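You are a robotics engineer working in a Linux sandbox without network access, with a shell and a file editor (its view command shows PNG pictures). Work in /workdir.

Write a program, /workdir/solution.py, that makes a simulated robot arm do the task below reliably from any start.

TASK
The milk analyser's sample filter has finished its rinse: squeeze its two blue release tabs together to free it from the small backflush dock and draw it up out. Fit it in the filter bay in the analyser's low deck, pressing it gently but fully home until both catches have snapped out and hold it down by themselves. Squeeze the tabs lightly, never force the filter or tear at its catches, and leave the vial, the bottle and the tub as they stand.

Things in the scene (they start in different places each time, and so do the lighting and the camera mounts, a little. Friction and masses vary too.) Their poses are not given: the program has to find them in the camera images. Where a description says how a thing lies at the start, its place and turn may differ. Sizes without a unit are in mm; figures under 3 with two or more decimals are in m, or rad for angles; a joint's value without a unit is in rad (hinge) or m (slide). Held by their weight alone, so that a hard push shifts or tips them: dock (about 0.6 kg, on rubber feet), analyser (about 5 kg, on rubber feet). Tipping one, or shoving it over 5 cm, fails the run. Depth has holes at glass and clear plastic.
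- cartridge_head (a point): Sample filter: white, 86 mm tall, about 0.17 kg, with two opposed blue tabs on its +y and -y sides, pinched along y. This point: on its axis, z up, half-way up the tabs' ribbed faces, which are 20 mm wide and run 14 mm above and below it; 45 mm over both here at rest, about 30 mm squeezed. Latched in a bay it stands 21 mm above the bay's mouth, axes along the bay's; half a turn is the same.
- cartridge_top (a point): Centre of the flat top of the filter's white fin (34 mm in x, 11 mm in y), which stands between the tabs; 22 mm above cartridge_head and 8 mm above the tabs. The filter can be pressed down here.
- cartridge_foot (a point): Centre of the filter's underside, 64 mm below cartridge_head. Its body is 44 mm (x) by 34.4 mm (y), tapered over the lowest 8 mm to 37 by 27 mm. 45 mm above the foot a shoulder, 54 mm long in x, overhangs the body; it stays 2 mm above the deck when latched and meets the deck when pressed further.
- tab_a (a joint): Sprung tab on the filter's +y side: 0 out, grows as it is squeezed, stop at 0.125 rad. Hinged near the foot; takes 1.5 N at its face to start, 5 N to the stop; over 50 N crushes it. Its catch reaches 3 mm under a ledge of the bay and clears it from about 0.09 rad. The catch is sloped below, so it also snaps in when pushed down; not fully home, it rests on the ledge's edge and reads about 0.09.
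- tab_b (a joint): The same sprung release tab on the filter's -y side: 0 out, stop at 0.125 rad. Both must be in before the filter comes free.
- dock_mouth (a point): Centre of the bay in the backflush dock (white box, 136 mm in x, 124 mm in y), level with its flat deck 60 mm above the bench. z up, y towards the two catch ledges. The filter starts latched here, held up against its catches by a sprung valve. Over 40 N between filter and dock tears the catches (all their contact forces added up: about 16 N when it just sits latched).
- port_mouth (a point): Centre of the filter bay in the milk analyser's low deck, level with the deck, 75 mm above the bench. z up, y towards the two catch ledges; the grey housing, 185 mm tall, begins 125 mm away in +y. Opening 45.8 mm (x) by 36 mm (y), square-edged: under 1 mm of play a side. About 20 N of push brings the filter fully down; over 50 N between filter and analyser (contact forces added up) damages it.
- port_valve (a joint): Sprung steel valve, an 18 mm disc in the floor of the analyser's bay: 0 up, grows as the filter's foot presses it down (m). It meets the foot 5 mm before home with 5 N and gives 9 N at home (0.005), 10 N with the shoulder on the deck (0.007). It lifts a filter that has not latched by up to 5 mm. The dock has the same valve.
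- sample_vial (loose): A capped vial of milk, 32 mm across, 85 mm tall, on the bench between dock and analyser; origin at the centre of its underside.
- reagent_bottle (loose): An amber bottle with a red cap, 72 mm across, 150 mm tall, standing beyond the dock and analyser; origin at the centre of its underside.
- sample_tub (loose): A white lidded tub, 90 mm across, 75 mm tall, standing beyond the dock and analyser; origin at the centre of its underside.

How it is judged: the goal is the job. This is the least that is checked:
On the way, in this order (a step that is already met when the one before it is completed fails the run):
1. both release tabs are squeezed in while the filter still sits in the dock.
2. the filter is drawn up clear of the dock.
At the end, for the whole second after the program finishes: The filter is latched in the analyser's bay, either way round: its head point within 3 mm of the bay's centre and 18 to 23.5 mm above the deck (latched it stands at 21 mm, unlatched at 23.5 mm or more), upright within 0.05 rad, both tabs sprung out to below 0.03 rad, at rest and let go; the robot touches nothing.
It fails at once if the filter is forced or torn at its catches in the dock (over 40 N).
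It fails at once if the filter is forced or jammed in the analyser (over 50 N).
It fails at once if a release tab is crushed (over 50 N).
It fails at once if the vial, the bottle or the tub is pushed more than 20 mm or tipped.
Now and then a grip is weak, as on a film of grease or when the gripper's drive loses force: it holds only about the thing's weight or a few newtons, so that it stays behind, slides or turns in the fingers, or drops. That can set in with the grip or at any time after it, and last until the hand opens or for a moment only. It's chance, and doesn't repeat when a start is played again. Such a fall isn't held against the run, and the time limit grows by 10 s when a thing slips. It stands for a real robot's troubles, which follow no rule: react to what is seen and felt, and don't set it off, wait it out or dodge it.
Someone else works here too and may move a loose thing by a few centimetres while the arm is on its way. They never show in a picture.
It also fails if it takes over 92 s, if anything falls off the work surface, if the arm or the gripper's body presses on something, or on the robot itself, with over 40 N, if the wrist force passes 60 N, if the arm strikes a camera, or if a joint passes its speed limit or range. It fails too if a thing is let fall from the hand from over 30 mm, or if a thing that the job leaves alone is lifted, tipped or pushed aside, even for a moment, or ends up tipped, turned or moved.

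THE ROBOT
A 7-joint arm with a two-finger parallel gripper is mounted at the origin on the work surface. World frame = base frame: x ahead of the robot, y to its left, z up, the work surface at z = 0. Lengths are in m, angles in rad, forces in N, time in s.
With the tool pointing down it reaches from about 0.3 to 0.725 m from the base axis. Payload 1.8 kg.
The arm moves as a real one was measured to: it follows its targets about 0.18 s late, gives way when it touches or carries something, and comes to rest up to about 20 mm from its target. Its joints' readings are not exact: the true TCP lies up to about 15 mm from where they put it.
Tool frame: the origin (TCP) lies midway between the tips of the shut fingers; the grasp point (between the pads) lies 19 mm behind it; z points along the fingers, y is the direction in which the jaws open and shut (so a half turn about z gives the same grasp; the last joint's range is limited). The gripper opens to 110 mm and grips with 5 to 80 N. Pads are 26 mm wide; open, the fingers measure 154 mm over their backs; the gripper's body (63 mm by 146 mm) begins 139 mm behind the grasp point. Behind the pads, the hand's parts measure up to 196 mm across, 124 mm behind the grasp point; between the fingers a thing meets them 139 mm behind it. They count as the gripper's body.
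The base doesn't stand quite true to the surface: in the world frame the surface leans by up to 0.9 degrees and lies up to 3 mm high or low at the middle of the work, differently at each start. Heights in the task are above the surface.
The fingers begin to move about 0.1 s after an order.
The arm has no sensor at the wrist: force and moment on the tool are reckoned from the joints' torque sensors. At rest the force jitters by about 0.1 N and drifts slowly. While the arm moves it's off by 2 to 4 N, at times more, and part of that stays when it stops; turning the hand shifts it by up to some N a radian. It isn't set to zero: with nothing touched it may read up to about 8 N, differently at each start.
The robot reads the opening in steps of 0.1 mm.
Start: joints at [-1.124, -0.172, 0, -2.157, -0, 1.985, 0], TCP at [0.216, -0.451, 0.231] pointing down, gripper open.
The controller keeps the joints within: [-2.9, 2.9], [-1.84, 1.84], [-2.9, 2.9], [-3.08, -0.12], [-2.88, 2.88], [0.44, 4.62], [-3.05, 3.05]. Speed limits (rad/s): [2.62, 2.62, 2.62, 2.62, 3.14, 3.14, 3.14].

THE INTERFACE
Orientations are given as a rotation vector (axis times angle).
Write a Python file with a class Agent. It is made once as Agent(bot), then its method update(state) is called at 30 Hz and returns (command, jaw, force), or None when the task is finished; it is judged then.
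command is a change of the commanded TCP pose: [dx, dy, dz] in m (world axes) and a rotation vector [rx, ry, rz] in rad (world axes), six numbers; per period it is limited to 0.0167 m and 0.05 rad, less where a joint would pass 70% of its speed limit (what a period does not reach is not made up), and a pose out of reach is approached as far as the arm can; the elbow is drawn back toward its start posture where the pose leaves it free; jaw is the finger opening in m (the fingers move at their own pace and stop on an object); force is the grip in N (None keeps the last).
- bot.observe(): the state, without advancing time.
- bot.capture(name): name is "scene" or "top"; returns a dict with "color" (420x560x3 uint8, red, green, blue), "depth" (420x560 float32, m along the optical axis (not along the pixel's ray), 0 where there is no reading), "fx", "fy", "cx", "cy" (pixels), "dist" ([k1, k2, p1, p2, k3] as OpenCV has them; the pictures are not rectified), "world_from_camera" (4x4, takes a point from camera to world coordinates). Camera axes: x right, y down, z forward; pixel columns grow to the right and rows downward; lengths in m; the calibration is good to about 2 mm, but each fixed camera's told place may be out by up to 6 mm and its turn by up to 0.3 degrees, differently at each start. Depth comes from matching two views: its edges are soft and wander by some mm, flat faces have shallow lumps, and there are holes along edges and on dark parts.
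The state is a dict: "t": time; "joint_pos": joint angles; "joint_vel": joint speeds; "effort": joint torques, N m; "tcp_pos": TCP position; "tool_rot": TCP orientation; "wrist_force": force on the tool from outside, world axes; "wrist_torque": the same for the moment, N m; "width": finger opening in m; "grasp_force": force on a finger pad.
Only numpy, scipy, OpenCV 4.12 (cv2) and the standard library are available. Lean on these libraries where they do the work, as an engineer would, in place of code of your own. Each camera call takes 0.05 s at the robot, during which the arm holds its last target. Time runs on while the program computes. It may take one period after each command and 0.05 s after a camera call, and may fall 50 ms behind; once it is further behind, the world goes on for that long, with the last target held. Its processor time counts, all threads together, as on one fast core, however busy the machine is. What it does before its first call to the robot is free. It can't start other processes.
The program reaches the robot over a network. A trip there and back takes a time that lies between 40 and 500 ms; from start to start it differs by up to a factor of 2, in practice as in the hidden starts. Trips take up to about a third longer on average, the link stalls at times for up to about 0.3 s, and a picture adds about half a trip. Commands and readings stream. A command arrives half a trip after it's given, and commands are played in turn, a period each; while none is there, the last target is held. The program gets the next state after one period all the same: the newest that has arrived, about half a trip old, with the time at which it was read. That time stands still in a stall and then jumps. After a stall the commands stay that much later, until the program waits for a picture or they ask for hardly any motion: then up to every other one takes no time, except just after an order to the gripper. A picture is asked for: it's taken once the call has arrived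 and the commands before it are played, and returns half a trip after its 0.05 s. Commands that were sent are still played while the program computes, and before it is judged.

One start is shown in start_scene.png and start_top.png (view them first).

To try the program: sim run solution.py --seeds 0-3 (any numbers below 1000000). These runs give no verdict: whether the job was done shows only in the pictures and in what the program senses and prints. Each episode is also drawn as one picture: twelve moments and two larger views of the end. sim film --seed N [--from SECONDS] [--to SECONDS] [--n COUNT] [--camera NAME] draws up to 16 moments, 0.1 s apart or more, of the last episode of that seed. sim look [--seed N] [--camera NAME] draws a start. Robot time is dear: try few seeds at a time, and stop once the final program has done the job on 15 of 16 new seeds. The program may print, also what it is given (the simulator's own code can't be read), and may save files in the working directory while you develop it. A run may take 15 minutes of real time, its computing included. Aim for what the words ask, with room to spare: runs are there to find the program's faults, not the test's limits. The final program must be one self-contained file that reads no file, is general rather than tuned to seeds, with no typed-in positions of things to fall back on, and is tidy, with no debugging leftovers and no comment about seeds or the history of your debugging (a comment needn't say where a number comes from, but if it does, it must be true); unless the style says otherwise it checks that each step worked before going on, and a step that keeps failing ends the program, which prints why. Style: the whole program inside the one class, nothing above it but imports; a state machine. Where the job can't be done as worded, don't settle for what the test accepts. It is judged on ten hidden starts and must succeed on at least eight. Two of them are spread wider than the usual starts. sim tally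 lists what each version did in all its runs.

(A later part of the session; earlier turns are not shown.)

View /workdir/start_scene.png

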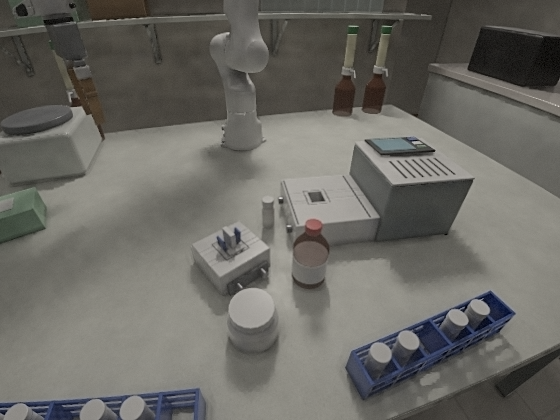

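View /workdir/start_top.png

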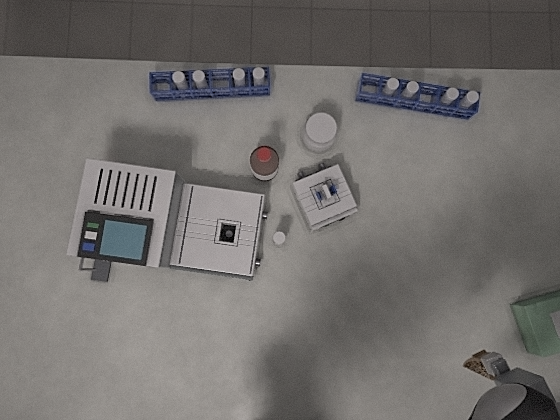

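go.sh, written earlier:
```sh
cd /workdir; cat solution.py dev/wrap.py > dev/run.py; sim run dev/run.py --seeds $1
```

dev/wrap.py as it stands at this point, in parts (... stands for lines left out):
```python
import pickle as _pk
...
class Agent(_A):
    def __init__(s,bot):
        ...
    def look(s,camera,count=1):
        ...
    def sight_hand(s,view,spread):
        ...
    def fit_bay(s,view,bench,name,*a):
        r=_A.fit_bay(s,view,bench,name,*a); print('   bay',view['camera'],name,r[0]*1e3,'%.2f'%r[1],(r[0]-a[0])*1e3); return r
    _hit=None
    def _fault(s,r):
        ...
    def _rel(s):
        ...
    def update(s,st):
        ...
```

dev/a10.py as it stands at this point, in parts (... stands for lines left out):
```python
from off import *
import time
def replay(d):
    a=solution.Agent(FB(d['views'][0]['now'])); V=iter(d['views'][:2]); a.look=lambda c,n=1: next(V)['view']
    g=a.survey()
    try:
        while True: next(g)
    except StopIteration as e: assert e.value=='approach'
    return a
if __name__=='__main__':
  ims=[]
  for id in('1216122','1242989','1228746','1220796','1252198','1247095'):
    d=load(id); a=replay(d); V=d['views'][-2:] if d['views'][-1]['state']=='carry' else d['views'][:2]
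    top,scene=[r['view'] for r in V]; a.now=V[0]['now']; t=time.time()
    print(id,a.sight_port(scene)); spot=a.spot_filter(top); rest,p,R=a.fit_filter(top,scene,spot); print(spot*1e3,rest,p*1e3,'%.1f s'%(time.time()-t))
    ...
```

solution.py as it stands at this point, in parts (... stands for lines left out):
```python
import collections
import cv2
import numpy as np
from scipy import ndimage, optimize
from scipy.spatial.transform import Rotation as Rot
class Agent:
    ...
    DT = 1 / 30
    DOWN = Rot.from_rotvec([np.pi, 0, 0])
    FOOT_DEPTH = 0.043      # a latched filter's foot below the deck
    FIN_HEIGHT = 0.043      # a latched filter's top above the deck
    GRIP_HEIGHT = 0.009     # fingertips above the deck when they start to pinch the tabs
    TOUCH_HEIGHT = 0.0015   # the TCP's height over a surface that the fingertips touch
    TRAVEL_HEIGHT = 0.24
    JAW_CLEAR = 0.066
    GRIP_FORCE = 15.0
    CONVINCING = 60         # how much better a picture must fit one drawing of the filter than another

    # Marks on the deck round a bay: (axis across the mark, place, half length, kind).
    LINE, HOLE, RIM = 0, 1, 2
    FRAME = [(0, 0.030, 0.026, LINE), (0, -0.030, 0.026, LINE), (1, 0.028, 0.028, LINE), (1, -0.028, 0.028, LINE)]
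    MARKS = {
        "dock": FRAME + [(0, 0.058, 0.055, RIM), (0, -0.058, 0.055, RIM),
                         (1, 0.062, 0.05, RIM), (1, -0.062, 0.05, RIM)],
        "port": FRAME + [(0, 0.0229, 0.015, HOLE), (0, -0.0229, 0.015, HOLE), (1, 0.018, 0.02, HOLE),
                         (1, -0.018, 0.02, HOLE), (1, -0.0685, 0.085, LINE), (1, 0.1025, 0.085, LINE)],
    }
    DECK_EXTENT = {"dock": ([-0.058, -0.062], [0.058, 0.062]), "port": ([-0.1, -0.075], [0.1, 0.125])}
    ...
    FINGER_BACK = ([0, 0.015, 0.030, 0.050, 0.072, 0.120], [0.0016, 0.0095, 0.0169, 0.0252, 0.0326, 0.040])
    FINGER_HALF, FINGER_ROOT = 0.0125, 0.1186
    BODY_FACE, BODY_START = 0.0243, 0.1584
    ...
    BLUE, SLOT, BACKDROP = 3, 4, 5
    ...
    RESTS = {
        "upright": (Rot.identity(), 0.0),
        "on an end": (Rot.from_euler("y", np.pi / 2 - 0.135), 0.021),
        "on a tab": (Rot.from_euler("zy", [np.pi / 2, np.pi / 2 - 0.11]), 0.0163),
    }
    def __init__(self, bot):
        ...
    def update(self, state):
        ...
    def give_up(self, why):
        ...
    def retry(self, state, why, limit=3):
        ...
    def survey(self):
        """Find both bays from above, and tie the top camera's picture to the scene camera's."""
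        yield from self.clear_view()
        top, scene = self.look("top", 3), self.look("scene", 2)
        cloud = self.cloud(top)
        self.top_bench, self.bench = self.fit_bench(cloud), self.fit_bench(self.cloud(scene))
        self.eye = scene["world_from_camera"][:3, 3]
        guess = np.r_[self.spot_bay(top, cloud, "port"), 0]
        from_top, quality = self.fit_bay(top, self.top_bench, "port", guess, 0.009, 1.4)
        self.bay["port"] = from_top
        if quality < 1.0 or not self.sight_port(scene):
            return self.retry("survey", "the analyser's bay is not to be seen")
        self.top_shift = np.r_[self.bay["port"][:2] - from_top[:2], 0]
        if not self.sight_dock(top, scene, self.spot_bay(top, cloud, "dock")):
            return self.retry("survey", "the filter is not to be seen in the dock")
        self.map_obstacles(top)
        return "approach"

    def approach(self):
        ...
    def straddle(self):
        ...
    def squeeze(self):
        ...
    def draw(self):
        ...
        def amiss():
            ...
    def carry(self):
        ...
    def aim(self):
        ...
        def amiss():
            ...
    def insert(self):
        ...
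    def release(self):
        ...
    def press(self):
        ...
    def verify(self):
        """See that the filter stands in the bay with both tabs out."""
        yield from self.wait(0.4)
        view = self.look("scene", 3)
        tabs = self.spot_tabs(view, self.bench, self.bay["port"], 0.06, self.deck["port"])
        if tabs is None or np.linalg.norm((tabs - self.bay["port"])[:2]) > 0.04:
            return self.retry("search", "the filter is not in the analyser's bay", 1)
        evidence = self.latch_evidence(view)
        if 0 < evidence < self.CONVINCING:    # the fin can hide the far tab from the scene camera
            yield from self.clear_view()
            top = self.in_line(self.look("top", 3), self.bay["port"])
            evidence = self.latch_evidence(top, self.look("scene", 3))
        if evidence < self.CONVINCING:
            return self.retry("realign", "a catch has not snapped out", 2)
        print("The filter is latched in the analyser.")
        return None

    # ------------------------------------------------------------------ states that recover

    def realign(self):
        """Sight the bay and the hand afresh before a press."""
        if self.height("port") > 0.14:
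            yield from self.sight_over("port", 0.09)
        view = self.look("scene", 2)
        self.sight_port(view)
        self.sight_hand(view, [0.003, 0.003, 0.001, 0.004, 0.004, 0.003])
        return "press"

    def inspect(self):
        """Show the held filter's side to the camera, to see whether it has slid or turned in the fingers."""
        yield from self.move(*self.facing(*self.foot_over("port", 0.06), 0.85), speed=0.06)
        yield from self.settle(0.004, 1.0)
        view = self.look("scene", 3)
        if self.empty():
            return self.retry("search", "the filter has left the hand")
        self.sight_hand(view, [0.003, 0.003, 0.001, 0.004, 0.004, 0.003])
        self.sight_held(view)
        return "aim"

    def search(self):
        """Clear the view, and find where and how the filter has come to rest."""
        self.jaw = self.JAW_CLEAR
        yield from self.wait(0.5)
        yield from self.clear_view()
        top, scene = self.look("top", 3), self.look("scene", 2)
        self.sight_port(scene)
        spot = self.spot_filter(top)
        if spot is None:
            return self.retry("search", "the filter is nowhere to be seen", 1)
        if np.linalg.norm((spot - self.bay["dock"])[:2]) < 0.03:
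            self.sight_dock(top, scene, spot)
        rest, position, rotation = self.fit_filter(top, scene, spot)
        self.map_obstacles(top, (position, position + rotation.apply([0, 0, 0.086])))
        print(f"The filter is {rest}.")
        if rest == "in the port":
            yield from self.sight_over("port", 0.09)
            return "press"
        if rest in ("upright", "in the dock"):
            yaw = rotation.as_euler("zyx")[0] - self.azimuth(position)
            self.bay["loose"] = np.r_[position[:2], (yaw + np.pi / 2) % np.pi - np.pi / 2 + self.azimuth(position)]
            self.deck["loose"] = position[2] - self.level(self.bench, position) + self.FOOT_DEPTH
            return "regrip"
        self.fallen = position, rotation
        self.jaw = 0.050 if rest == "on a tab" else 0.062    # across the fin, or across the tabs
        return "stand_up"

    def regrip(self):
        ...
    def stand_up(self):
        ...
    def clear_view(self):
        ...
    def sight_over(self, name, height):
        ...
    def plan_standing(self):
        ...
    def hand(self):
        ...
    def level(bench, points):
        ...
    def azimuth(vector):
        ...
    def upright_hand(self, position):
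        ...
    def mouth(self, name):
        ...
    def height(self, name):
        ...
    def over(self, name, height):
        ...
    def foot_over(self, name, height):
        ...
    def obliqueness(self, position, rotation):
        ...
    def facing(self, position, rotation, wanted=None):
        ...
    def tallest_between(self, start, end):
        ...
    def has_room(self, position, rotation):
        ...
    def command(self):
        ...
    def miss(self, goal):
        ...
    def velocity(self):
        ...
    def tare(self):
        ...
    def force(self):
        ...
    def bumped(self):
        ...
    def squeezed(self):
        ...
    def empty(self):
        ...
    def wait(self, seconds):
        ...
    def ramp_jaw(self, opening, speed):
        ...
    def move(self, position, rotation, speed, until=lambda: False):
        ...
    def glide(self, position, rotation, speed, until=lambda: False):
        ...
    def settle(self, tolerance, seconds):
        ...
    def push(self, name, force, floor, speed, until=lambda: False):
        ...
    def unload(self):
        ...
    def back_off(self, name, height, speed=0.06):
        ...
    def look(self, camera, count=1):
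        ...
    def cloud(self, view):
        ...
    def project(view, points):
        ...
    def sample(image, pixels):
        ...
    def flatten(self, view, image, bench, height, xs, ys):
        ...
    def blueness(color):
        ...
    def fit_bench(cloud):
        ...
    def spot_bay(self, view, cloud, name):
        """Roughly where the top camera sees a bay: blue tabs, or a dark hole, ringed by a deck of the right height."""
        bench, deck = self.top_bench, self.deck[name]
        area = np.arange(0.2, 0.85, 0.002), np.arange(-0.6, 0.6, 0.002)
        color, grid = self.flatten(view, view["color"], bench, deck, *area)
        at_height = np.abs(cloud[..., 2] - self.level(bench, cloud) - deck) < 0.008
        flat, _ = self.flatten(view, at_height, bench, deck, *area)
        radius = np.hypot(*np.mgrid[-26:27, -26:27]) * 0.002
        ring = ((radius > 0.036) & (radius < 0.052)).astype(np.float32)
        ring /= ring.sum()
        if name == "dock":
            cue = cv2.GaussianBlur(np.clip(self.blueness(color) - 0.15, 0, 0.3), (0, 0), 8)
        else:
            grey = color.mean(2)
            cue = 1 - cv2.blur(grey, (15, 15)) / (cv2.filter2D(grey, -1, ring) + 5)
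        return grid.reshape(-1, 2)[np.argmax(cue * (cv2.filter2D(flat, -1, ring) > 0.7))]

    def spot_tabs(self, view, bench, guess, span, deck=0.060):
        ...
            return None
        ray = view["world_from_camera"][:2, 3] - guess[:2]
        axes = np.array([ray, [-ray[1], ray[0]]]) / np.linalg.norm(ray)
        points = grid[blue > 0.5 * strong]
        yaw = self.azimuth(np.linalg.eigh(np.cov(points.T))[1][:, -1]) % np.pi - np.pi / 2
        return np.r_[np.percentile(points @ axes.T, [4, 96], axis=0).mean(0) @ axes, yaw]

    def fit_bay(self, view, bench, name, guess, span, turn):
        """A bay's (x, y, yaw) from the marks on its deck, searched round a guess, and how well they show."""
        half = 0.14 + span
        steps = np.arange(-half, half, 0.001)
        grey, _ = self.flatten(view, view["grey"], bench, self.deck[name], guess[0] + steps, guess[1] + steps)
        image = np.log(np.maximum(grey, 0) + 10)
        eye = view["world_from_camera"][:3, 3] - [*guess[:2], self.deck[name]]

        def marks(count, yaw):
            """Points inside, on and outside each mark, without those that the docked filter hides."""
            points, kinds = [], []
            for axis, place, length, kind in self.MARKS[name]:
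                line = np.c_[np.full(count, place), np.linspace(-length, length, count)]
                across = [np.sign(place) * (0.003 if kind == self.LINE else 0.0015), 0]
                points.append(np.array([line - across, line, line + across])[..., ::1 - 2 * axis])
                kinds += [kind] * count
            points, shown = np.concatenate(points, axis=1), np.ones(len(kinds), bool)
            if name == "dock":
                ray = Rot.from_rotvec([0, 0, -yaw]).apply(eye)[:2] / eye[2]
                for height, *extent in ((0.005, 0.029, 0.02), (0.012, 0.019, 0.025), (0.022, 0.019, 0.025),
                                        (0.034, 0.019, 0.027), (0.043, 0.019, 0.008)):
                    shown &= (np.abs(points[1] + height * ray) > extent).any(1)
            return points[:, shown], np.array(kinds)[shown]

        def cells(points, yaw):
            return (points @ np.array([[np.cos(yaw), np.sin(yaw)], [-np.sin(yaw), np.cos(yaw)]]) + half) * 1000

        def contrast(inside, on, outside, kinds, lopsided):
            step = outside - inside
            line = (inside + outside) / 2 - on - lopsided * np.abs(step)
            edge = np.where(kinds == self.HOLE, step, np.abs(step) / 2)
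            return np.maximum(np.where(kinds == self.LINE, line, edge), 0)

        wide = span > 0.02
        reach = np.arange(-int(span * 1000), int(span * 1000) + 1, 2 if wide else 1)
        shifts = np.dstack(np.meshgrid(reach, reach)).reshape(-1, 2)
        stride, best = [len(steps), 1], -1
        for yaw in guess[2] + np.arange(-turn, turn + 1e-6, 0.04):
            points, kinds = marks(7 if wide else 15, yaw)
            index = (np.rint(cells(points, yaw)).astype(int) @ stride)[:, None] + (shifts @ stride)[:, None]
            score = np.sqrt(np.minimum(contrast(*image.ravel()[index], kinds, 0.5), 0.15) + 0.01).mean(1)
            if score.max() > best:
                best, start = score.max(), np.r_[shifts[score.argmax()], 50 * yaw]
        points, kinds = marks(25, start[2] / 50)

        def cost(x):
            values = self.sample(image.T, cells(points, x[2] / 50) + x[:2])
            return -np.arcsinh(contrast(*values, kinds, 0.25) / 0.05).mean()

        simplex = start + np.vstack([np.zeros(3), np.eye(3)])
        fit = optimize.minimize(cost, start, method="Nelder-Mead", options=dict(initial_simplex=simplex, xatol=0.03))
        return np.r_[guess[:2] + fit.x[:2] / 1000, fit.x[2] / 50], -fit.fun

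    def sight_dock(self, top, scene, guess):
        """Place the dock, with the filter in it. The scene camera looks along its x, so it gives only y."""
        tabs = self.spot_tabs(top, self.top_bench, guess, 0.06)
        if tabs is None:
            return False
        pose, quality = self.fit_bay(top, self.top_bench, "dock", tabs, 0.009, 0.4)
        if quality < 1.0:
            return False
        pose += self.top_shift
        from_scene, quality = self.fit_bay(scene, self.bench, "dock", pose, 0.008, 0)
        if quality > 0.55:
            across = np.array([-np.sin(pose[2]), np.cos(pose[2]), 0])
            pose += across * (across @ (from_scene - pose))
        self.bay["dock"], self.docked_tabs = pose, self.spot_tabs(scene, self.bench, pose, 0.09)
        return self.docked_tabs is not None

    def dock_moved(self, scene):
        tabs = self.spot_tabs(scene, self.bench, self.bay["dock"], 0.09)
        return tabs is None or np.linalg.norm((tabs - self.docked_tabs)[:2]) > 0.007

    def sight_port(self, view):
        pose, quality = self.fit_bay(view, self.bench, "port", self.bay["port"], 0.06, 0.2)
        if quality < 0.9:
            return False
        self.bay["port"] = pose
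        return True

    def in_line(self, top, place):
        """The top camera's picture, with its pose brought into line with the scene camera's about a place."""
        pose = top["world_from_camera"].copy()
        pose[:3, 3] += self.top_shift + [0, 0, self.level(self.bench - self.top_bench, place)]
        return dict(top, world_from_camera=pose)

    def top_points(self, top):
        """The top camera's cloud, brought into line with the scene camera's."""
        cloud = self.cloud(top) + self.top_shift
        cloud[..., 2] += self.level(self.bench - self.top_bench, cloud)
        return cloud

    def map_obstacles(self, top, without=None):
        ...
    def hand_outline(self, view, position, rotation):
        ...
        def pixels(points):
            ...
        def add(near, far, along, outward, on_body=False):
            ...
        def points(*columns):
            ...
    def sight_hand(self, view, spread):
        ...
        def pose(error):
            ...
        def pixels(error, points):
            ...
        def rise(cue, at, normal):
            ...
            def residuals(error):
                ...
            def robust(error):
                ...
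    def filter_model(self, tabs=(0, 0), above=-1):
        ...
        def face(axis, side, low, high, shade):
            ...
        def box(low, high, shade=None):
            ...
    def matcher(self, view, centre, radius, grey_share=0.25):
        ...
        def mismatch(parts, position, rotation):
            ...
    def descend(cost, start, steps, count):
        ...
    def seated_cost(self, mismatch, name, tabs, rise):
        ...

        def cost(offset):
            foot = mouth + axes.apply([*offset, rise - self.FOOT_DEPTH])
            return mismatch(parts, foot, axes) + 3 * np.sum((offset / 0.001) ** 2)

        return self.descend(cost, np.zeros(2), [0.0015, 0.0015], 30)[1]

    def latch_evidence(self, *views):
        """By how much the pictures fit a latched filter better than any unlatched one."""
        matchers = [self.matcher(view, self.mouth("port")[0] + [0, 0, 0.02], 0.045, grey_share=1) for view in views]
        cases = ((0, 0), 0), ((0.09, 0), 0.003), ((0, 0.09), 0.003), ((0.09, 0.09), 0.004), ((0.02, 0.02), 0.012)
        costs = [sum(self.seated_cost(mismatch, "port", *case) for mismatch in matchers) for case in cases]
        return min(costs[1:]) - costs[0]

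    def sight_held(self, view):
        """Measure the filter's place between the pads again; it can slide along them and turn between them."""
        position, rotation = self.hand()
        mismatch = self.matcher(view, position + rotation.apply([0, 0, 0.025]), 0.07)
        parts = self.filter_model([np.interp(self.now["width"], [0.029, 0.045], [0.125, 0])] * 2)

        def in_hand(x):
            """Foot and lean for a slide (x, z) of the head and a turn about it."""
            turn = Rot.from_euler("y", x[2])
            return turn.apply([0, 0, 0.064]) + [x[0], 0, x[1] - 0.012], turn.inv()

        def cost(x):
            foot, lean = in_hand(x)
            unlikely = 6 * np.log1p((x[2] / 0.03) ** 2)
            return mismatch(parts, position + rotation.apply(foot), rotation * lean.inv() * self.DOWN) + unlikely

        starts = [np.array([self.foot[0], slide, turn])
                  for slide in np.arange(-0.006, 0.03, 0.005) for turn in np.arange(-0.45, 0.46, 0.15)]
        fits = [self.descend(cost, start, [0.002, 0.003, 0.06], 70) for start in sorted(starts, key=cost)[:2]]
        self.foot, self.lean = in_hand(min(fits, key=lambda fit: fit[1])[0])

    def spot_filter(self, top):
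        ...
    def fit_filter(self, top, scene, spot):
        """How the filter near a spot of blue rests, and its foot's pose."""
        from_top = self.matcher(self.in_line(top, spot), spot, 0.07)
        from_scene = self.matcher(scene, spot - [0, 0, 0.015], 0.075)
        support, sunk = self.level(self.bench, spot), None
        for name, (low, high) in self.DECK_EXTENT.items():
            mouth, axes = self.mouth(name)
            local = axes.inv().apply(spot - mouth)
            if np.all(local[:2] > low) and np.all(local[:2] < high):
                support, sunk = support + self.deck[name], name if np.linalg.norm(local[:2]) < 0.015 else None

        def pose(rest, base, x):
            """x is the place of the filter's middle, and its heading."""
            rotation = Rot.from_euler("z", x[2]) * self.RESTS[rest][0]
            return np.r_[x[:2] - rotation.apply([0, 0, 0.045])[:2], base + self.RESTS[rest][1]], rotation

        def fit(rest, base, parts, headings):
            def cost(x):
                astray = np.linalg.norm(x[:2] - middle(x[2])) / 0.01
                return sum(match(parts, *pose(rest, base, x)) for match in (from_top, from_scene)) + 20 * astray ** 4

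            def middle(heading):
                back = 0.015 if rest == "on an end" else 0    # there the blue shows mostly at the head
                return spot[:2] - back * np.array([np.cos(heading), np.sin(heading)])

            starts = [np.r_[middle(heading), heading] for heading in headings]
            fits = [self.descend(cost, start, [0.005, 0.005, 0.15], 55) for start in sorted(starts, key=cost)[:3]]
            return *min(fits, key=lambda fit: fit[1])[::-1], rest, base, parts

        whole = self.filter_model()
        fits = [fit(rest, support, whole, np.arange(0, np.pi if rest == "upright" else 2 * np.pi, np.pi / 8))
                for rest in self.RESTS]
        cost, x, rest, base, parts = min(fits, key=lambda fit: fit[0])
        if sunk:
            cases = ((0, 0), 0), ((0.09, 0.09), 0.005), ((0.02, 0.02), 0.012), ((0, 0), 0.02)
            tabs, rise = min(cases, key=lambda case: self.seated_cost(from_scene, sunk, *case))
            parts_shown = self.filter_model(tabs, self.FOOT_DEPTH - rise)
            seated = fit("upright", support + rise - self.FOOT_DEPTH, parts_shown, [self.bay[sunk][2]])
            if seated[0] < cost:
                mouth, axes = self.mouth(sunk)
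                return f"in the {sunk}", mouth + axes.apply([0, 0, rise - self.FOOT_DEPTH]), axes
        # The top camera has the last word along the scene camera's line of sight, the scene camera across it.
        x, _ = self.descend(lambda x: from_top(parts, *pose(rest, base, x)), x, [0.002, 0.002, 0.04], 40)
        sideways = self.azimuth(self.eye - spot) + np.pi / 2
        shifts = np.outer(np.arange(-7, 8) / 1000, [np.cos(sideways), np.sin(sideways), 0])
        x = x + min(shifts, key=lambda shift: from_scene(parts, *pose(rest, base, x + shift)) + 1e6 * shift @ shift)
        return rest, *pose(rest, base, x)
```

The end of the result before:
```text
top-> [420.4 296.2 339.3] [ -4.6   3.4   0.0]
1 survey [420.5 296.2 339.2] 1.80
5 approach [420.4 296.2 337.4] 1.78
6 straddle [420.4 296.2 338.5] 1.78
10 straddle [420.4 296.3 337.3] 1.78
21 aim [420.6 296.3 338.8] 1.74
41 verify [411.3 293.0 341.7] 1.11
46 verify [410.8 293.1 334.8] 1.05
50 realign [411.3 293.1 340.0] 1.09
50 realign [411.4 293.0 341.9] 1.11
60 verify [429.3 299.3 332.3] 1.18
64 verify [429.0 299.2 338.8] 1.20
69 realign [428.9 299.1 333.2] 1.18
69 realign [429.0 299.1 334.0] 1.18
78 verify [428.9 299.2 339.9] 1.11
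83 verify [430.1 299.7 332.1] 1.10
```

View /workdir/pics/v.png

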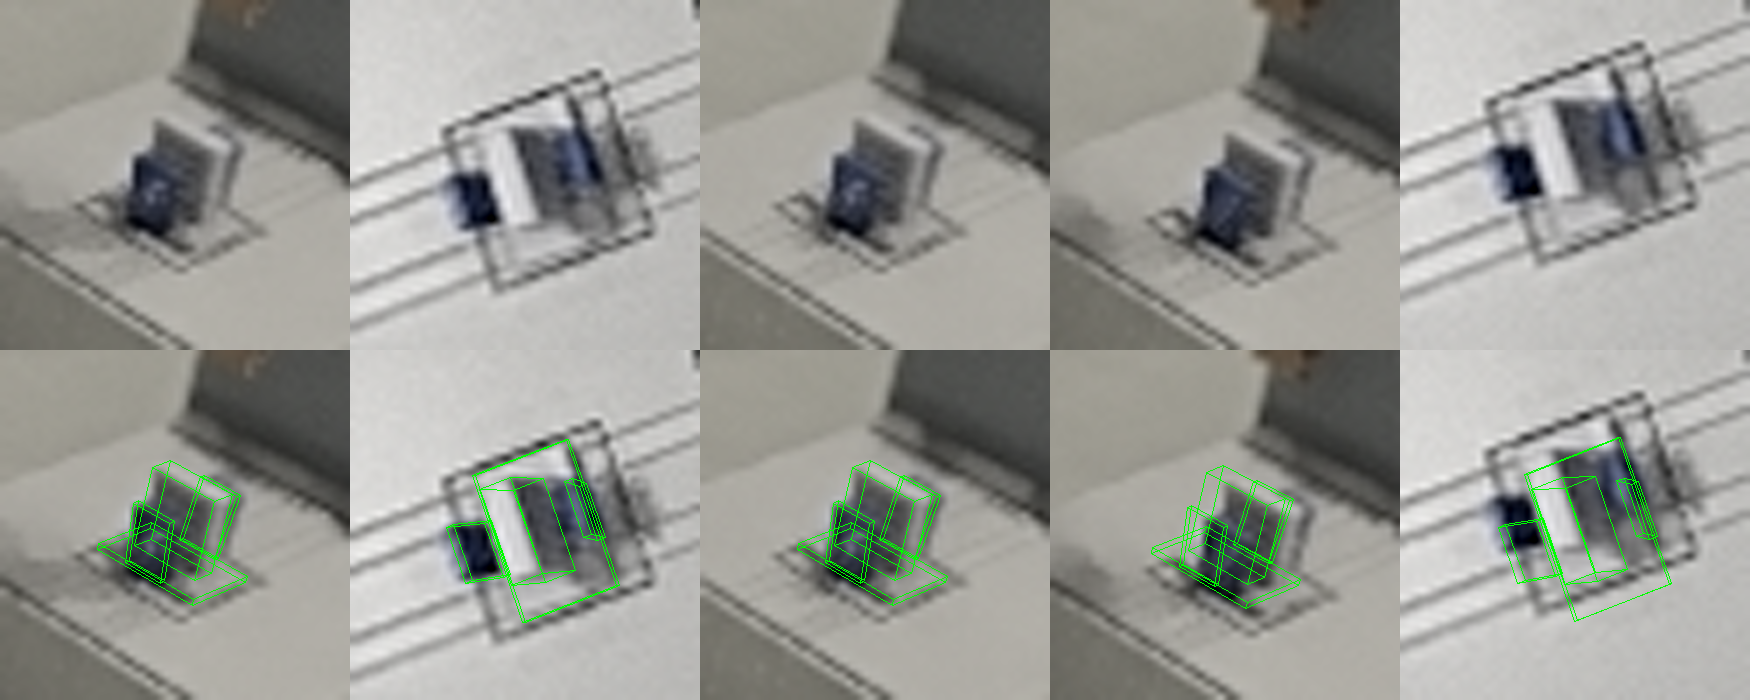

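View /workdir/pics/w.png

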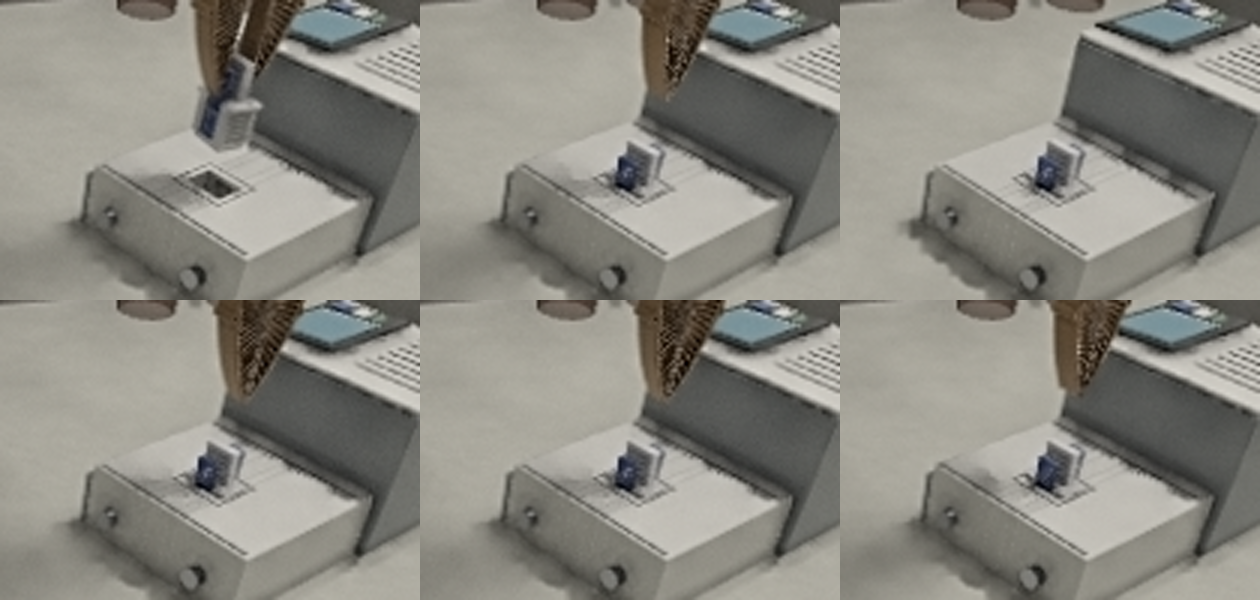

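```bash
cd /workdir && python3 - <<'E'
s=open('solution.py').read()
def rep(a,b):
    global s
    assert s.count(a)==1,a
    s=s.replace(a,b)
a=s.index('        evidence = self.latch_evidence(view)'); b=s.index('        print("The filter is latched')
s=s[:a]+'''        if not self.latched(view):
            self.sight_port(view, filled=True)
            self.sight_hand(view, [0.003, 0.003, 0.001, 0.004, 0.004, 0.003])
            return self.retry("press", "a catch has not snapped out", 2)
'''+s[b:]
a=s.index('    def realign'); b=s.index('    def inspect'); s=s[:a]+s[b:]
a=s.index('    def latch_evidence'); b=s.index('    def sight_held')
s=s[:a]+'''    def latched(self, view):
        """Whether the picture fits a latched filter clearly better than any other."""
        mismatch = self.matcher(view, self.mouth("port")[0] + [0, 0, 0.02], 0.045, grey_share=1)
        cases = ((0, 0), 0), ((0.09, 0), 0.003), ((0, 0.09), 0.003), ((0.09, 0.09), 0.004), ((0.02, 0.02), 0.012)
        costs = [self.seated_cost(mismatch, "port", tabs, rise) for tabs, rise in cases]
        return costs[0] + 35 < min(costs[1:])

'''+s[b:]
a=s.index('    def in_line'); b=s.index('    def top_points'); s=s[:a]+s[b:]
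rep('''        from_top = self.matcher(self.in_line(top, spot), spot, 0.07)
''','''        seen_from = top["world_from_camera"].copy()
        seen_from[:3, 3] += self.top_shift + [0, 0, self.level(self.bench - self.top_bench, spot)]
        from_top = self.matcher(dict(top, world_from_camera=seen_from), spot, 0.07)
''')
rep('''    CONVINCING = 60         # how much better a picture must fit one drawing of the filter than another
''','')
rep('def fit_bay(self, view, bench, name, guess, span, turn):','def fit_bay(self, view, bench, name, guess, span, turn, filled):')
rep('without those that the docked filter hides','without those that a filter in the bay hides')
rep('''            if name == "dock":
                ray = Rot''','''            if filled:
                shown &= np.array(kinds) != self.HOLE
                ray = Rot''')
rep('"port", guess, 0.009, 1.4)','"port", guess, 0.009, 1.4, filled=False)')
rep('"dock", tabs, 0.009, 0.4)','"dock", tabs, 0.009, 0.4, filled=True)')
rep('"dock", pose, 0.008, 0)','"dock", pose, 0.008, 0, filled=True)')
rep('def sight_port(self, view):','def sight_port(self, view, filled=False):')
rep('self.bay["port"], 0.06, 0.2)','self.bay["port"], 0.06, 0.2, filled)')
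open('solution.py','w').write(s)
w=open('dev/wrap.py').read().replace("name,*a):\n        r=_A.fit_bay(s,view,bench,name,*a)","name,*a,**k):\n        r=_A.fit_bay(s,view,bench,name,*a,**k)"); open('dev/wrap.py','w').write(w)
E
cat > dev/a17.py <<'E'
from a10 import *
for id in IDS:
    d=load(id); a=replay(d)
    aims=[r for r in d['views'] if r['state']=='aim']
    if not aims: continue
    ref=a.fit_bay(aims[-1]['view'],a.bench,'port',a.bay['port'],.06,.2,False)[0]
    o=''
    for r in [d['views'][1]]+[r for r in d['views'] if r['state'] in('verify','search','press') and r['view']['camera']=='scene'][-2:]:
        o+=' | '+r['state'][:3]
        for f in (False,True):
            p,q=a.fit_bay(r['view'],a.bench,'port',ref,.06,.2,f); o+=' %s %.2f'%((p-ref)[:2]*1e3,q)
    print(id,o)
E
python3 dev/a17.py
```

```text
1216257  | sur [ 14.6  21.7] 1.54 [ 10.3  21.8] 1.51 | ver [  4.5   0.1] 1.12 [ -5.8   0.1] 1.53
1219857  | sur [ -9.8  15.4] 1.57 [-10.2  15.4] 1.64 | ver [ -1.7  -0.0] 1.08 [-12.6   0.6] 1.60
1221692  | sur [ -2.9  22.1] 1.73 [ -2.9  22.1] 1.54 | sea [ -0.0  -0.1] 1.29 [  0.2   0.1] 1.37 | ver [  5.9   1.9] 1.10 [ -3.2  -1.0] 1.39
1221714  | sur [  1.2  -0.1] 1.54 [  0.0  -0.0] 1.32 | sea [  1.2  -0.1] 1.54 [  0.0   0.0] 1.33 | ver [  3.9  -0.6] 0.98 [  0.1  -0.2] 1.14
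1221739  | sur [ -0.0   0.0] 1.72 [  0.0   0.1] 1.43 | ver [  9.0   1.9] 1.10 [ -0.6   0.0] 1.26
1230114  | sur [  0.4  -0.1] 1.79 [ -0.2  -0.1] 1.45 | pre [  8.6  -1.7] 1.25 [ -2.4   0.4] 1.41 | pre [  6.2  -1.3] 1.18 [  0.0  -0.1] 1.33
1232077  | sur [  0.9  -0.3] 1.78 [  0.7  -0.1] 1.84 | pre [  7.4  -1.7] 1.24 [  0.2  -0.1] 1.65 | pre [  8.1  -1.5] 1.15 [ -2.3   0.5] 1.76
1233158  | sur [ -0.1  -0.1] 1.63 [ -0.6  -0.1] 1.74 | ver [  5.8   0.7] 1.20 [ -3.9  -0.5] 1.73
1233963  | sur [  0.5   0.0] 1.92 [  0.8   0.0] 1.63 | ver [-11.3  -1.5] 1.21 [ -3.9  -0.5] 1.64
1234179  | sur [-25.5  20.6] 1.50 [-26.2  20.5] 1.67 | sea [  1.1   0.1] 1.59 [  0.4   0.1] 1.74 | ver [  9.5   1.7] 1.13 [ -1.6  -0.3] 1.74
1235641  | sur [  0.4  -0.0] 1.64 [ -0.1   0.1] 1.70 | ver [ -1.2  -0.1] 1.03 [ -1.1  -0.0] 1.51
1237023  | sur [  1.0  -0.1] 1.95 [  0.3   0.0] 2.03 | pre [  7.9  -0.0] 1.58 [ -1.0  -0.0] 2.26 | pre [ -2.0   0.0] 1.46 [ -2.0   0.1] 2.24
1240389  | sur [ -0.1  -0.1] 1.80 [ -0.1  -0.4] 1.23 | ver [  8.1   2.9] 1.11 [ -0.5  -0.3] 1.05 | ver [  8.5   3.0] 1.12 [ -0.5  -0.3] 1.00
1241574  | sur [  0.3  -0.1] 1.70 [  0.1  -0.1] 1.74 | pre [  6.7   0.4] 1.37 [ -2.4  -0.3] 1.86 | pre [  6.3   0.4] 1.25 [ -1.1  -0.1] 1.68
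1242434  | sur [-29.8 -16.4] 1.85 [-30.1 -16.5] 1.60 | pre [ -0.7  -0.4] 1.35 [ -0.9  -0.3] 1.62 | pre [  8.3   2.3] 1.23 [ -0.4  -0.3] 1.50
1242989  | sur [ -0.2 -18.2] 1.68 [ -0.4 -18.2] 1.46 | sea [ -0.0  -0.0] 1.66 [ -0.1   0.0] 1.45 | sea [  0.0   0.0] 1.68 [ -0.0   0.1] 1.45
1244539  | sur [-19.3   3.8] 2.06 [-19.6   3.9] 1.98 | pre [  6.6  -1.3] 1.43 [ -2.3   0.3] 2.15 | pre [  6.7  -1.3] 1.39 [ -3.6   0.5] 2.03
1245093  | sur [  0.2  -0.1] 1.74 [ -0.1  -0.1] 1.89 | sea [  0.2  -0.1] 1.74 [ -0.1  -0.1] 1.88 | ver [  8.5   1.6] 1.17 [ -1.3  -0.2] 1.72
1246130  | sur [  0.5  -0.1] 2.17 [  0.1  -0.1] 2.09 | pre [ -1.3  -0.3] 1.53 [ -1.2  -0.2] 2.17 | pre [ -0.7  -0.2] 1.44 [ -1.1  -0.2] 2.13
1247095  | sur [-25.8  17.2] 2.09 [-25.8  17.1] 1.92 | pre [  8.7  -2.1] 1.48 [ -2.0   0.3] 1.97 | pre [  6.5  -1.4] 1.53 [ -3.1   0.6] 1.90
1249904  | sur [  0.4  -0.2] 1.82 [  0.2  -0.1] 1.92 | ver [ -2.1   0.2] 1.17 [ -2.3   0.2] 1.88
1251688  | sur [ 24.5  -8.3] 1.54 [ 24.3  -8.2] 1.44 | ver [  7.5   1.6] 1.09 [ -0.9  -0.1] 1.28
1252198  | sur [  0.1  -0.0] 2.02 [ -0.1  -0.0] 1.71 | pre [  7.2   0.5] 1.28 [ -2.9  -0.3] 1.61 | pre [ -3.6  -0.3] 1.17 [ -4.1  -0.3] 1.50
```

```bash
cd /workdir && python3 - <<'E'
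s=open('solution.py').read()
def rep(a,b):
    global s
    assert s.count(a)==1,a
    s=s.replace(a,b)
rep('''            self.sight_port(view, filled=True)
''','''            self.follow_port(view)
''')
rep('''        self.sight_port(scene)
        spot =''','''        self.follow_port(scene)
        spot =''')
rep('def sight_port(self, view, filled=False):','def sight_port(self, view):')
rep('self.bay["port"], 0.06, 0.2, filled)','self.bay["port"], 0.06, 0.2, filled=False)')
rep('''    def top_points(self, top):
''','''    def follow_port(self, view):
        """With the filter perhaps in the bay the fit is coarse, so it counts only if the analyser has clearly moved."""
        pose, quality = self.fit_bay(view, self.bench, "port", self.bay["port"], 0.06, 0.2, filled=True)
        along, across, _ = self.mouth("port")[1].inv().apply((pose - self.bay["port"]) * [1, 1, 0])
        if quality > 0.9 and (abs(along) > 0.015 or abs(across) > 0.004):
            self.bay["port"] = pose

    def top_points(self, top):
''')
open('solution.py','w').write(s)
E
awk 'length>120' solution.py; cp solution.py dev/v3.py; sed -i 's/a.sight_port(scene)/a.follow_port(scene)/' dev/a10.py
python3 - <<'E'
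import sys; sys.path.insert(0,'/workdir/dev')
from a10 import *
for id in IDS:
    d=load(id); a=replay(d); V=d['views']
    for i,r in enumerate(V):
        if r['state']=='search' and r['view']['camera']=='top':
            top,scene=r['view'],V[i+1]['view']; a.now=r['now']; a.bay=dict(r['bay']); a.follow_port(scene); sp=a.spot_filter(top)
            print(id,'%.0f'%r['now']['t'],(a.bay['port']-r['bay']['port'])*1e3,a.fit_filter(top,scene,sp)[0])
E
sim run solution.py --seeds 106,200-203
```

```text
1221692 31 [  0.0   0.0   0.0] in the port
1221714 24 [  0.0   0.0   0.0] on a tab
1221714 55 [  0.0   0.0   0.0] upright
1234179 24 [ 25.8 -20.5   0.8] on a tab
1234179 55 [  0.0   0.0   0.0] upright
1242989 27 [  0.2  18.3  -0.1] on a tab
1242989 55 [  0.0   0.0   0.0] upright
1245093 19 [  0.0   0.0   0.0] in the dock
seed 106: ran (52.68 s, 1.01 s of it while the program computed)
  peaks (forces smoothed over 0.04 s; joint_speed as a share of its limit): {'wrist_N': 20.66, 'joint_speed': 0.19}
  printed:
    In 'insert', the filter did not go into the bay; going to 'inspect'.
    The filter is latched in the analyser.
seed 200: ran (42.75 s, 0.71 s of it while the program computed)
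  peaks (forces smoothed over 0.04 s; joint_speed as a share of its limit): {'wrist_N': 16.79, 'joint_speed': 0.18}
  printed:
    The filter is latched in the analyser.
seed 201: ran (41.91 s, 0.81 s of it while the program computed)
  peaks (forces smoothed over 0.04 s; joint_speed as a share of its limit): {'wrist_N': 18.3, 'joint_speed': 0.3}
  printed:
    The filter is latched in the analyser.
seed 202: ran (42.46 s, 0.72 s of it while the program computed)
  peaks (forces smoothed over 0.04 s; joint_speed as a share of its limit): {'wrist_N': 20.72, 'joint_speed': 0.21}
  printed:
    The filter is latched in the analyser.
seed 203: ran (43.59 s, 0.72 s of it while the program computed)
  peaks (forces smoothed over 0.04 s; joint_speed as a share of its limit): {'wrist_N': 19.79, 'joint_speed': 0.34}; upsets: ['analyser was moved 23 mm at 19.5 s']
  printed:
    The filter is latched in the analyser.
seed 106 drawn, picture: /workdir/pics/film_57_106.png
seed 200 drawn, picture: /workdir/pics/film_57_200.png
seed 201 drawn, picture: /workdir/pics/film_57_201.png
seed 202 drawn, picture: /workdir/pics/film_57_202.png
seed 203 drawn, picture: /workdir/pics/film_57_203.png
5 run
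```

View /workdir/pics/film_57_203.png

```bash
cd /workdir && sim run solution.py --seeds 204-209
```

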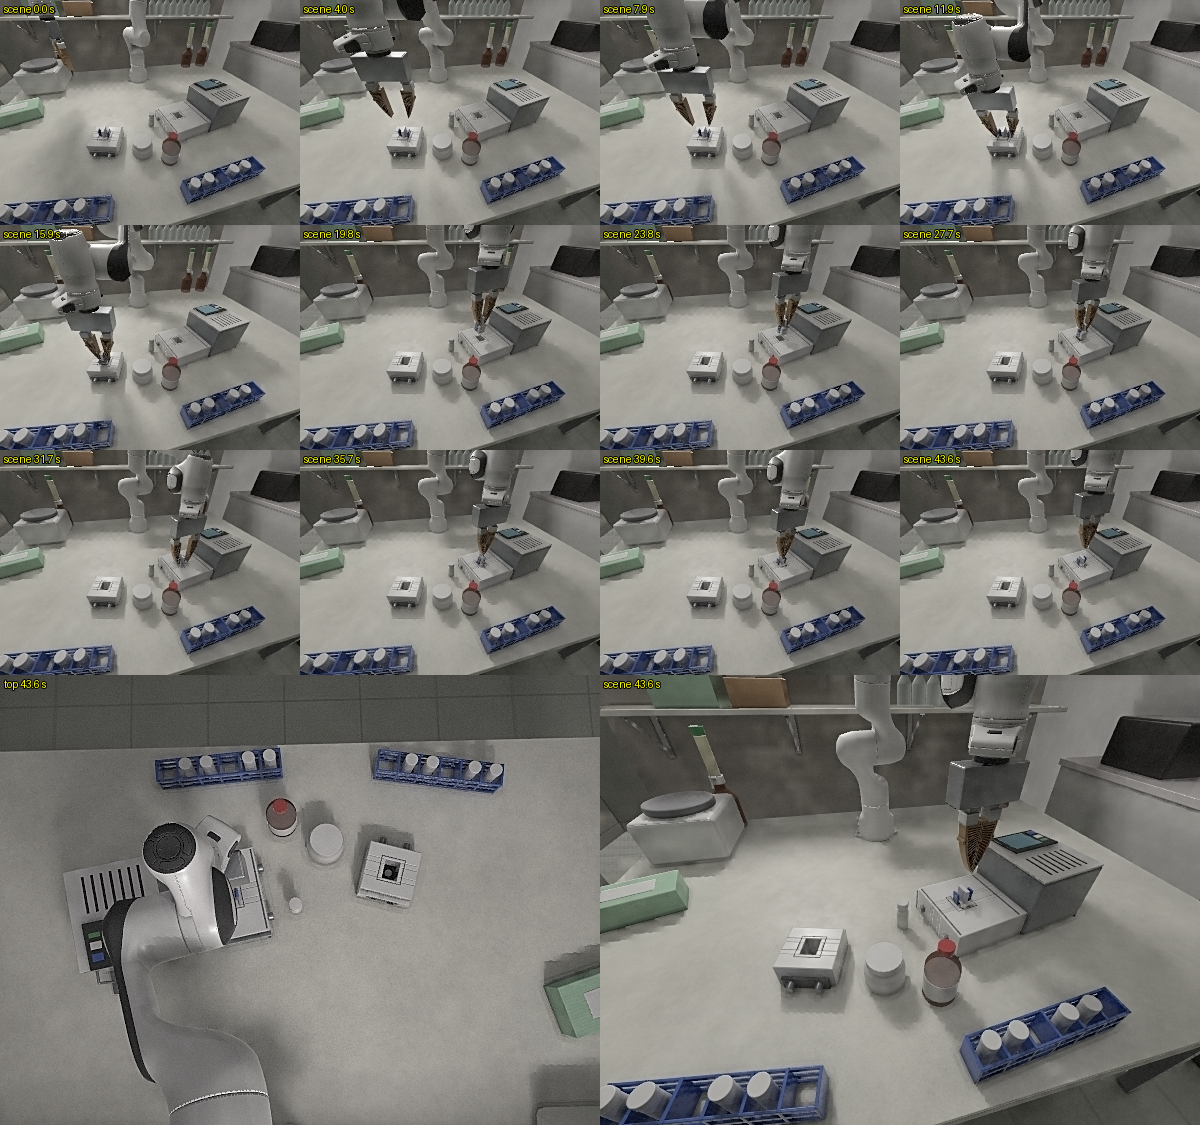

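```text
seed 204: ran (42.68 s, 0.78 s of it while the program computed)
  peaks (forces smoothed over 0.04 s; joint_speed as a share of its limit): {'wrist_N': 18.43, 'joint_speed': 0.21}
  printed:
    The filter is latched in the analyser.
seed 205: ran (43.43 s, 0.81 s of it while the program computed)
  peaks (forces smoothed over 0.04 s; joint_speed as a share of its limit): {'wrist_N': 19.32, 'joint_speed': 0.28}; upsets: ['analyser was moved 21 mm at 19.7 s']
  printed:
    The filter is latched in the analyser.
seed 206: ran (42.5 s, 0.84 s of it while the program computed)
  peaks (forces smoothed over 0.04 s; joint_speed as a share of its limit): {'wrist_N': 18.18, 'joint_speed': 0.21}; upsets: ['analyser was moved 22 mm at 19.5 s']
  printed:
    The filter is latched in the analyser.
seed 207: ran (53.93 s, 1.27 s of it while the program computed)
  peaks (forces smoothed over 0.04 s; joint_speed as a share of its limit): {'wrist_N': 18.75, 'joint_speed': 0.17}; upsets: ['analyser was moved 16 mm at 18.5 s']
  printed:
    In 'insert', the filter did not go into the bay; going to 'inspect'.
    The filter is latched in the analyser.
seed 208: ran (66.54 s, 1.79 s of it while the program computed)
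  peaks (forces smoothed over 0.04 s; joint_speed as a share of its limit): {'wrist_N': 8.15, 'joint_speed': 0.35}
  printed:
    In 'insert', the filter did not go into the bay; going to 'inspect'.
    In 'insert', the filter did not go into the bay; going to 'inspect'.
    In 'insert', the filter did not go into the bay; going to 'inspect'.
    Stopped in 'insert': the filter did not go into the bay.
seed 209: ran (40.99 s, 0.59 s of it while the program computed)
  peaks (forces smoothed over 0.04 s; joint_speed as a share of its limit): {'wrist_N': 19.96, 'joint_speed': 0.23}
  printed:
    The filter is latched in the analyser.
seed 204 drawn, picture: /workdir/pics/film_63_204.png
seed 205 drawn, picture: /workdir/pics/film_63_205.png
seed 206 drawn, picture: /workdir/pics/film_63_206.png
seed 207 drawn, picture: /workdir/pics/film_63_207.png
seed 208 drawn, picture: /workdir/pics/film_63_208.png
seed 209 drawn, picture: /workdir/pics/film_63_209.png
6 run
```

View /workdir/pics/film_63_208.png

```bash
cd /workdir && cat dev/views.py; bash dev/go.sh 207,208
```

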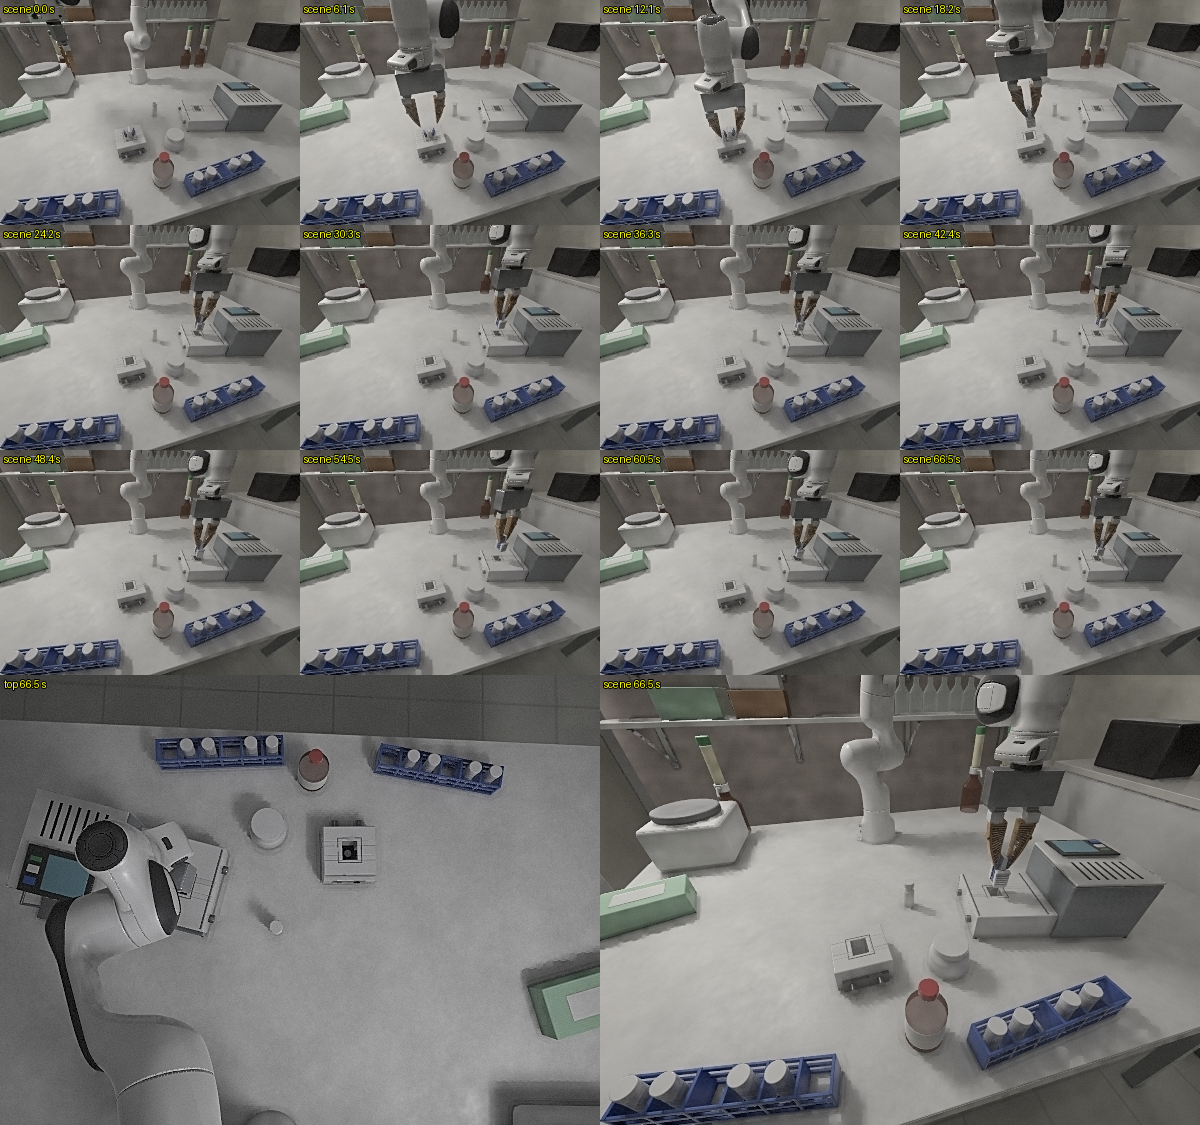

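```text
import pickle,sys,numpy as np,cv2
from lib import proj
ims=[]
for id in sys.argv[1:]:
  for r in pickle.load(open('/workdir/data/r%s.pkl'%id,'rb'))['views']:
    v=r['view']
    if r['state']=='survey': continue
    u=proj(v,r['now']['tcp_pos']+r['error'][:3]-[0,0,.02])
    im=cv2.getRectSubPix(np.clip(v['color'].astype(np.float32)*1.3,0,255).astype(np.uint8)[...,::-1].copy(),(64,80),tuple(map(float,u)))
    im=cv2.resize(im,None,fx=5,fy=5,interpolation=cv2.INTER_CUBIC);cv2.putText(im,'%s %.1f'%(r['state'],r['now']['t']),(3,15),0,.5,(0,255,255));ims.append(im)
while len(ims)%6: ims.append(ims[0]*0)
cv2.imwrite('/workdir/pics/v.png',np.vstack([np.hstack(ims[i:i+6]) for i in range(0,len(ims),6)]))
seed 207: ran (43.44 s, 1.19 s of it while the program computed)
  peaks (forces smoothed over 0.04 s; joint_speed as a share of its limit): {'wrist_N': 20.26, 'joint_speed': 0.17}; upsets: ['analyser was moved 16 mm at 18.8 s']
  printed:
    id 1237449
       bay top port [628.6 260.5 112.5] 3.07 [  4.6   2.5 112.5]
       bay scene port [633.3 260.1 105.5] 1.76 [ 4.7 -0.4 -7. ]
       bay top dock [ 517.5 -325.4   77.1] 2.16 [  0.1   1.3 -22.5]
       bay scene dock [ 515.6 -324.6   80.3] 1.03 [-6.6  1.3  3.2]
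    0.0 approach [ -317.2  -102.2   159.5    10.5    -7.3 -1201.1] w 110.5 [0. 0. 0.] 
       hand True [-10.4   9.1  -2.8  22.4  20.5  -9.7]
    4.4 straddle [ -7.6  10.1  79.5  30.3  21.7 -11.2] w 66.0 [-0.6  1.9 -1.8] 
       hand True [-11.5   8.   -2.4  22.3  21.4 -10.8]
    12.3 squeeze [-1.5 -0.3  7.6  1.2  0.2  4.2] w 66.0 [-0.1 -0.1  0. ] 
    13.9 draw [-2.5 -0.2 14.   1.1 -1.1  0.9] w 27.8 [ 0.2 -0.9  1.8] [ 2.4 -0.  50.6]
    15.8 carry [-5.2  0.5 61.5  3.   5.8 -0.7] w 27.8 [ 0.3 -1.8 -0.9] [ 2.4 -0.  50.6]
    20.0 aim [-13.1  -2.3 112.4  32.6  -3.2 -54.9] w 27.8 [-0.4 -1.  -1.9] [ 2.4 -0.  50.6]
       bay scene port [649.5 261.8 107.5] 1.71 [16.2  1.7  2. ]
       hand True [-12.    2.2  -3.   -2.5  36.   -9.1]
       hand True [-11.2   1.   -3.7  -2.6  38.2  -8.7]
    23.9 insert [-1.7 -2.4 78.4  1.   1.6  2.5] w 27.8 [0.2 0.5 0.1] [ 2.4 -0.  50.6]
    30.0 release [  1.9   0.6  14.5   2.7 -14.5   1.6] w 27.8 [-0.3  2.5  3.6] [ 2.4 -0.  50.6]
    32.6 press [ -1.6  -0.8  60.6   1.9 -10.9  -0.9] w 66.0 [-0.4  0.6  1.6] [ 2.4 -0.  50.6]
    41.1 verify [-0.6 -1.3 86.7 -0.7 -1.2 -0.8] w 2.0 [-0.4  1.9 -1.7] [ 2.4 -0.  50.6]
    The filter is latched in the analyser.
    41.5 None [ 0.6 -0.2 97.8 -0.6 -2.2  0. ] w 2.0 [ 0.4 -0.7 -1.1] [ 2.4 -0.  50.6]
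seed 208: ran (42.42 s, 0.88 s of it while the program computed)
  peaks (forces smoothed over 0.04 s; joint_speed as a share of its limit): {'wrist_N': 16.92, 'joint_speed': 0.35}
  printed:
    id 1221626
       bay top port [ 591.4  220.2 -223.5] 3.16 [   5.4    2.2 -223.5]
       bay scene port [ 598.3  223.2 -228.1] 1.88 [ 6.8  3.  -4.5]
       bay top dock [ 684.8 -166.2   49.4] 1.89 [-1.7  1.5 10.1]
       bay scene dock [ 690.7 -164.3   43.4] 1.25 [-1. -1. -6.]
    0.0 approach [ -489.9  -260.5   167.2    -5.1    -3.7 -1173.4] w 110.5 [0. 0. 0.] 
       hand True [-0.3  8.7 -4.2 23.6 10.1 -3. ]
    4.8 straddle [ 1.9  7.5 81.8 23.   7.2 -3.3] w 66.0 [2.5 0.5 0.2] 
       hand True [-1.3  7.7 -1.6 21.4  8.9 -4.7]
    11.8 squeeze [-1.6 -1.2  8.1 -4.6 -4.8 -1.3] w 66.0 [-0.5 -0.1  0. ] 
    13.5 draw [-0.9 -0.6 13.2 -3.8 -9.3 -1.5] w 27.7 [0.4 0.9 1.8] [ 0.4 -0.  51.1]
    15.4 carry [-5.1  0.1 57.4 -5.9 -6.3 -2.1] w 27.7 [ 0.5 -0.9 -1.1] [ 0.4 -0.  51.1]
    18.4 aim [-0.2 -8.4 99.5 16.2 17.3 44.9] w 27.7 [-0.4 -0.4 -3.2] [ 0.4 -0.  51.1]
       bay scene port [ 598.2  223.2 -228.2] 1.87 [-0.1 -0.  -0.2]
       hand True [-3.4  2.2 -1.9 16.5 29.3 -5.4]
       hand True [-4.   2.7 -1.7 17.6 30.4 -5.6]
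    23.0 insert [ -2.   -1.1  79.4  -7.3 -16.   -5.7] w 27.7 [-0.1  0.2 -0.2] [ 0.4 -0.  51.1]
    29.1 release [-2.9  1.4 15.   0.9 -2.5  2.8] w 27.7 [ 0.6 -0.5  1.4] [ 0.4 -0.  51.1]
    31.5 press [  3.    3.7  53.1  14.5 -26.3   1.2] w 66.0 [1.1 0.1 1.6] [ 0.4 -0.  51.1]
    39.6 verify [-1.3 -0.1 72.9 -0.4  1.7  0.6] w 2.0 [ 0.4 -0.4  1.7] [ 0.4 -0.  51.1]
    The filter is latched in the analyser.
    40.2 None [-0.1  0.5 97.4 -1.1  1.3 -0.6] w 2.0 [-0.1  0.4  0.9] [ 0.4 -0.  51.1]
seed 207 drawn, picture: /workdir/pics/film_65_207.png
seed 208 drawn, picture: /workdir/pics/film_65_208.png
2 run
```

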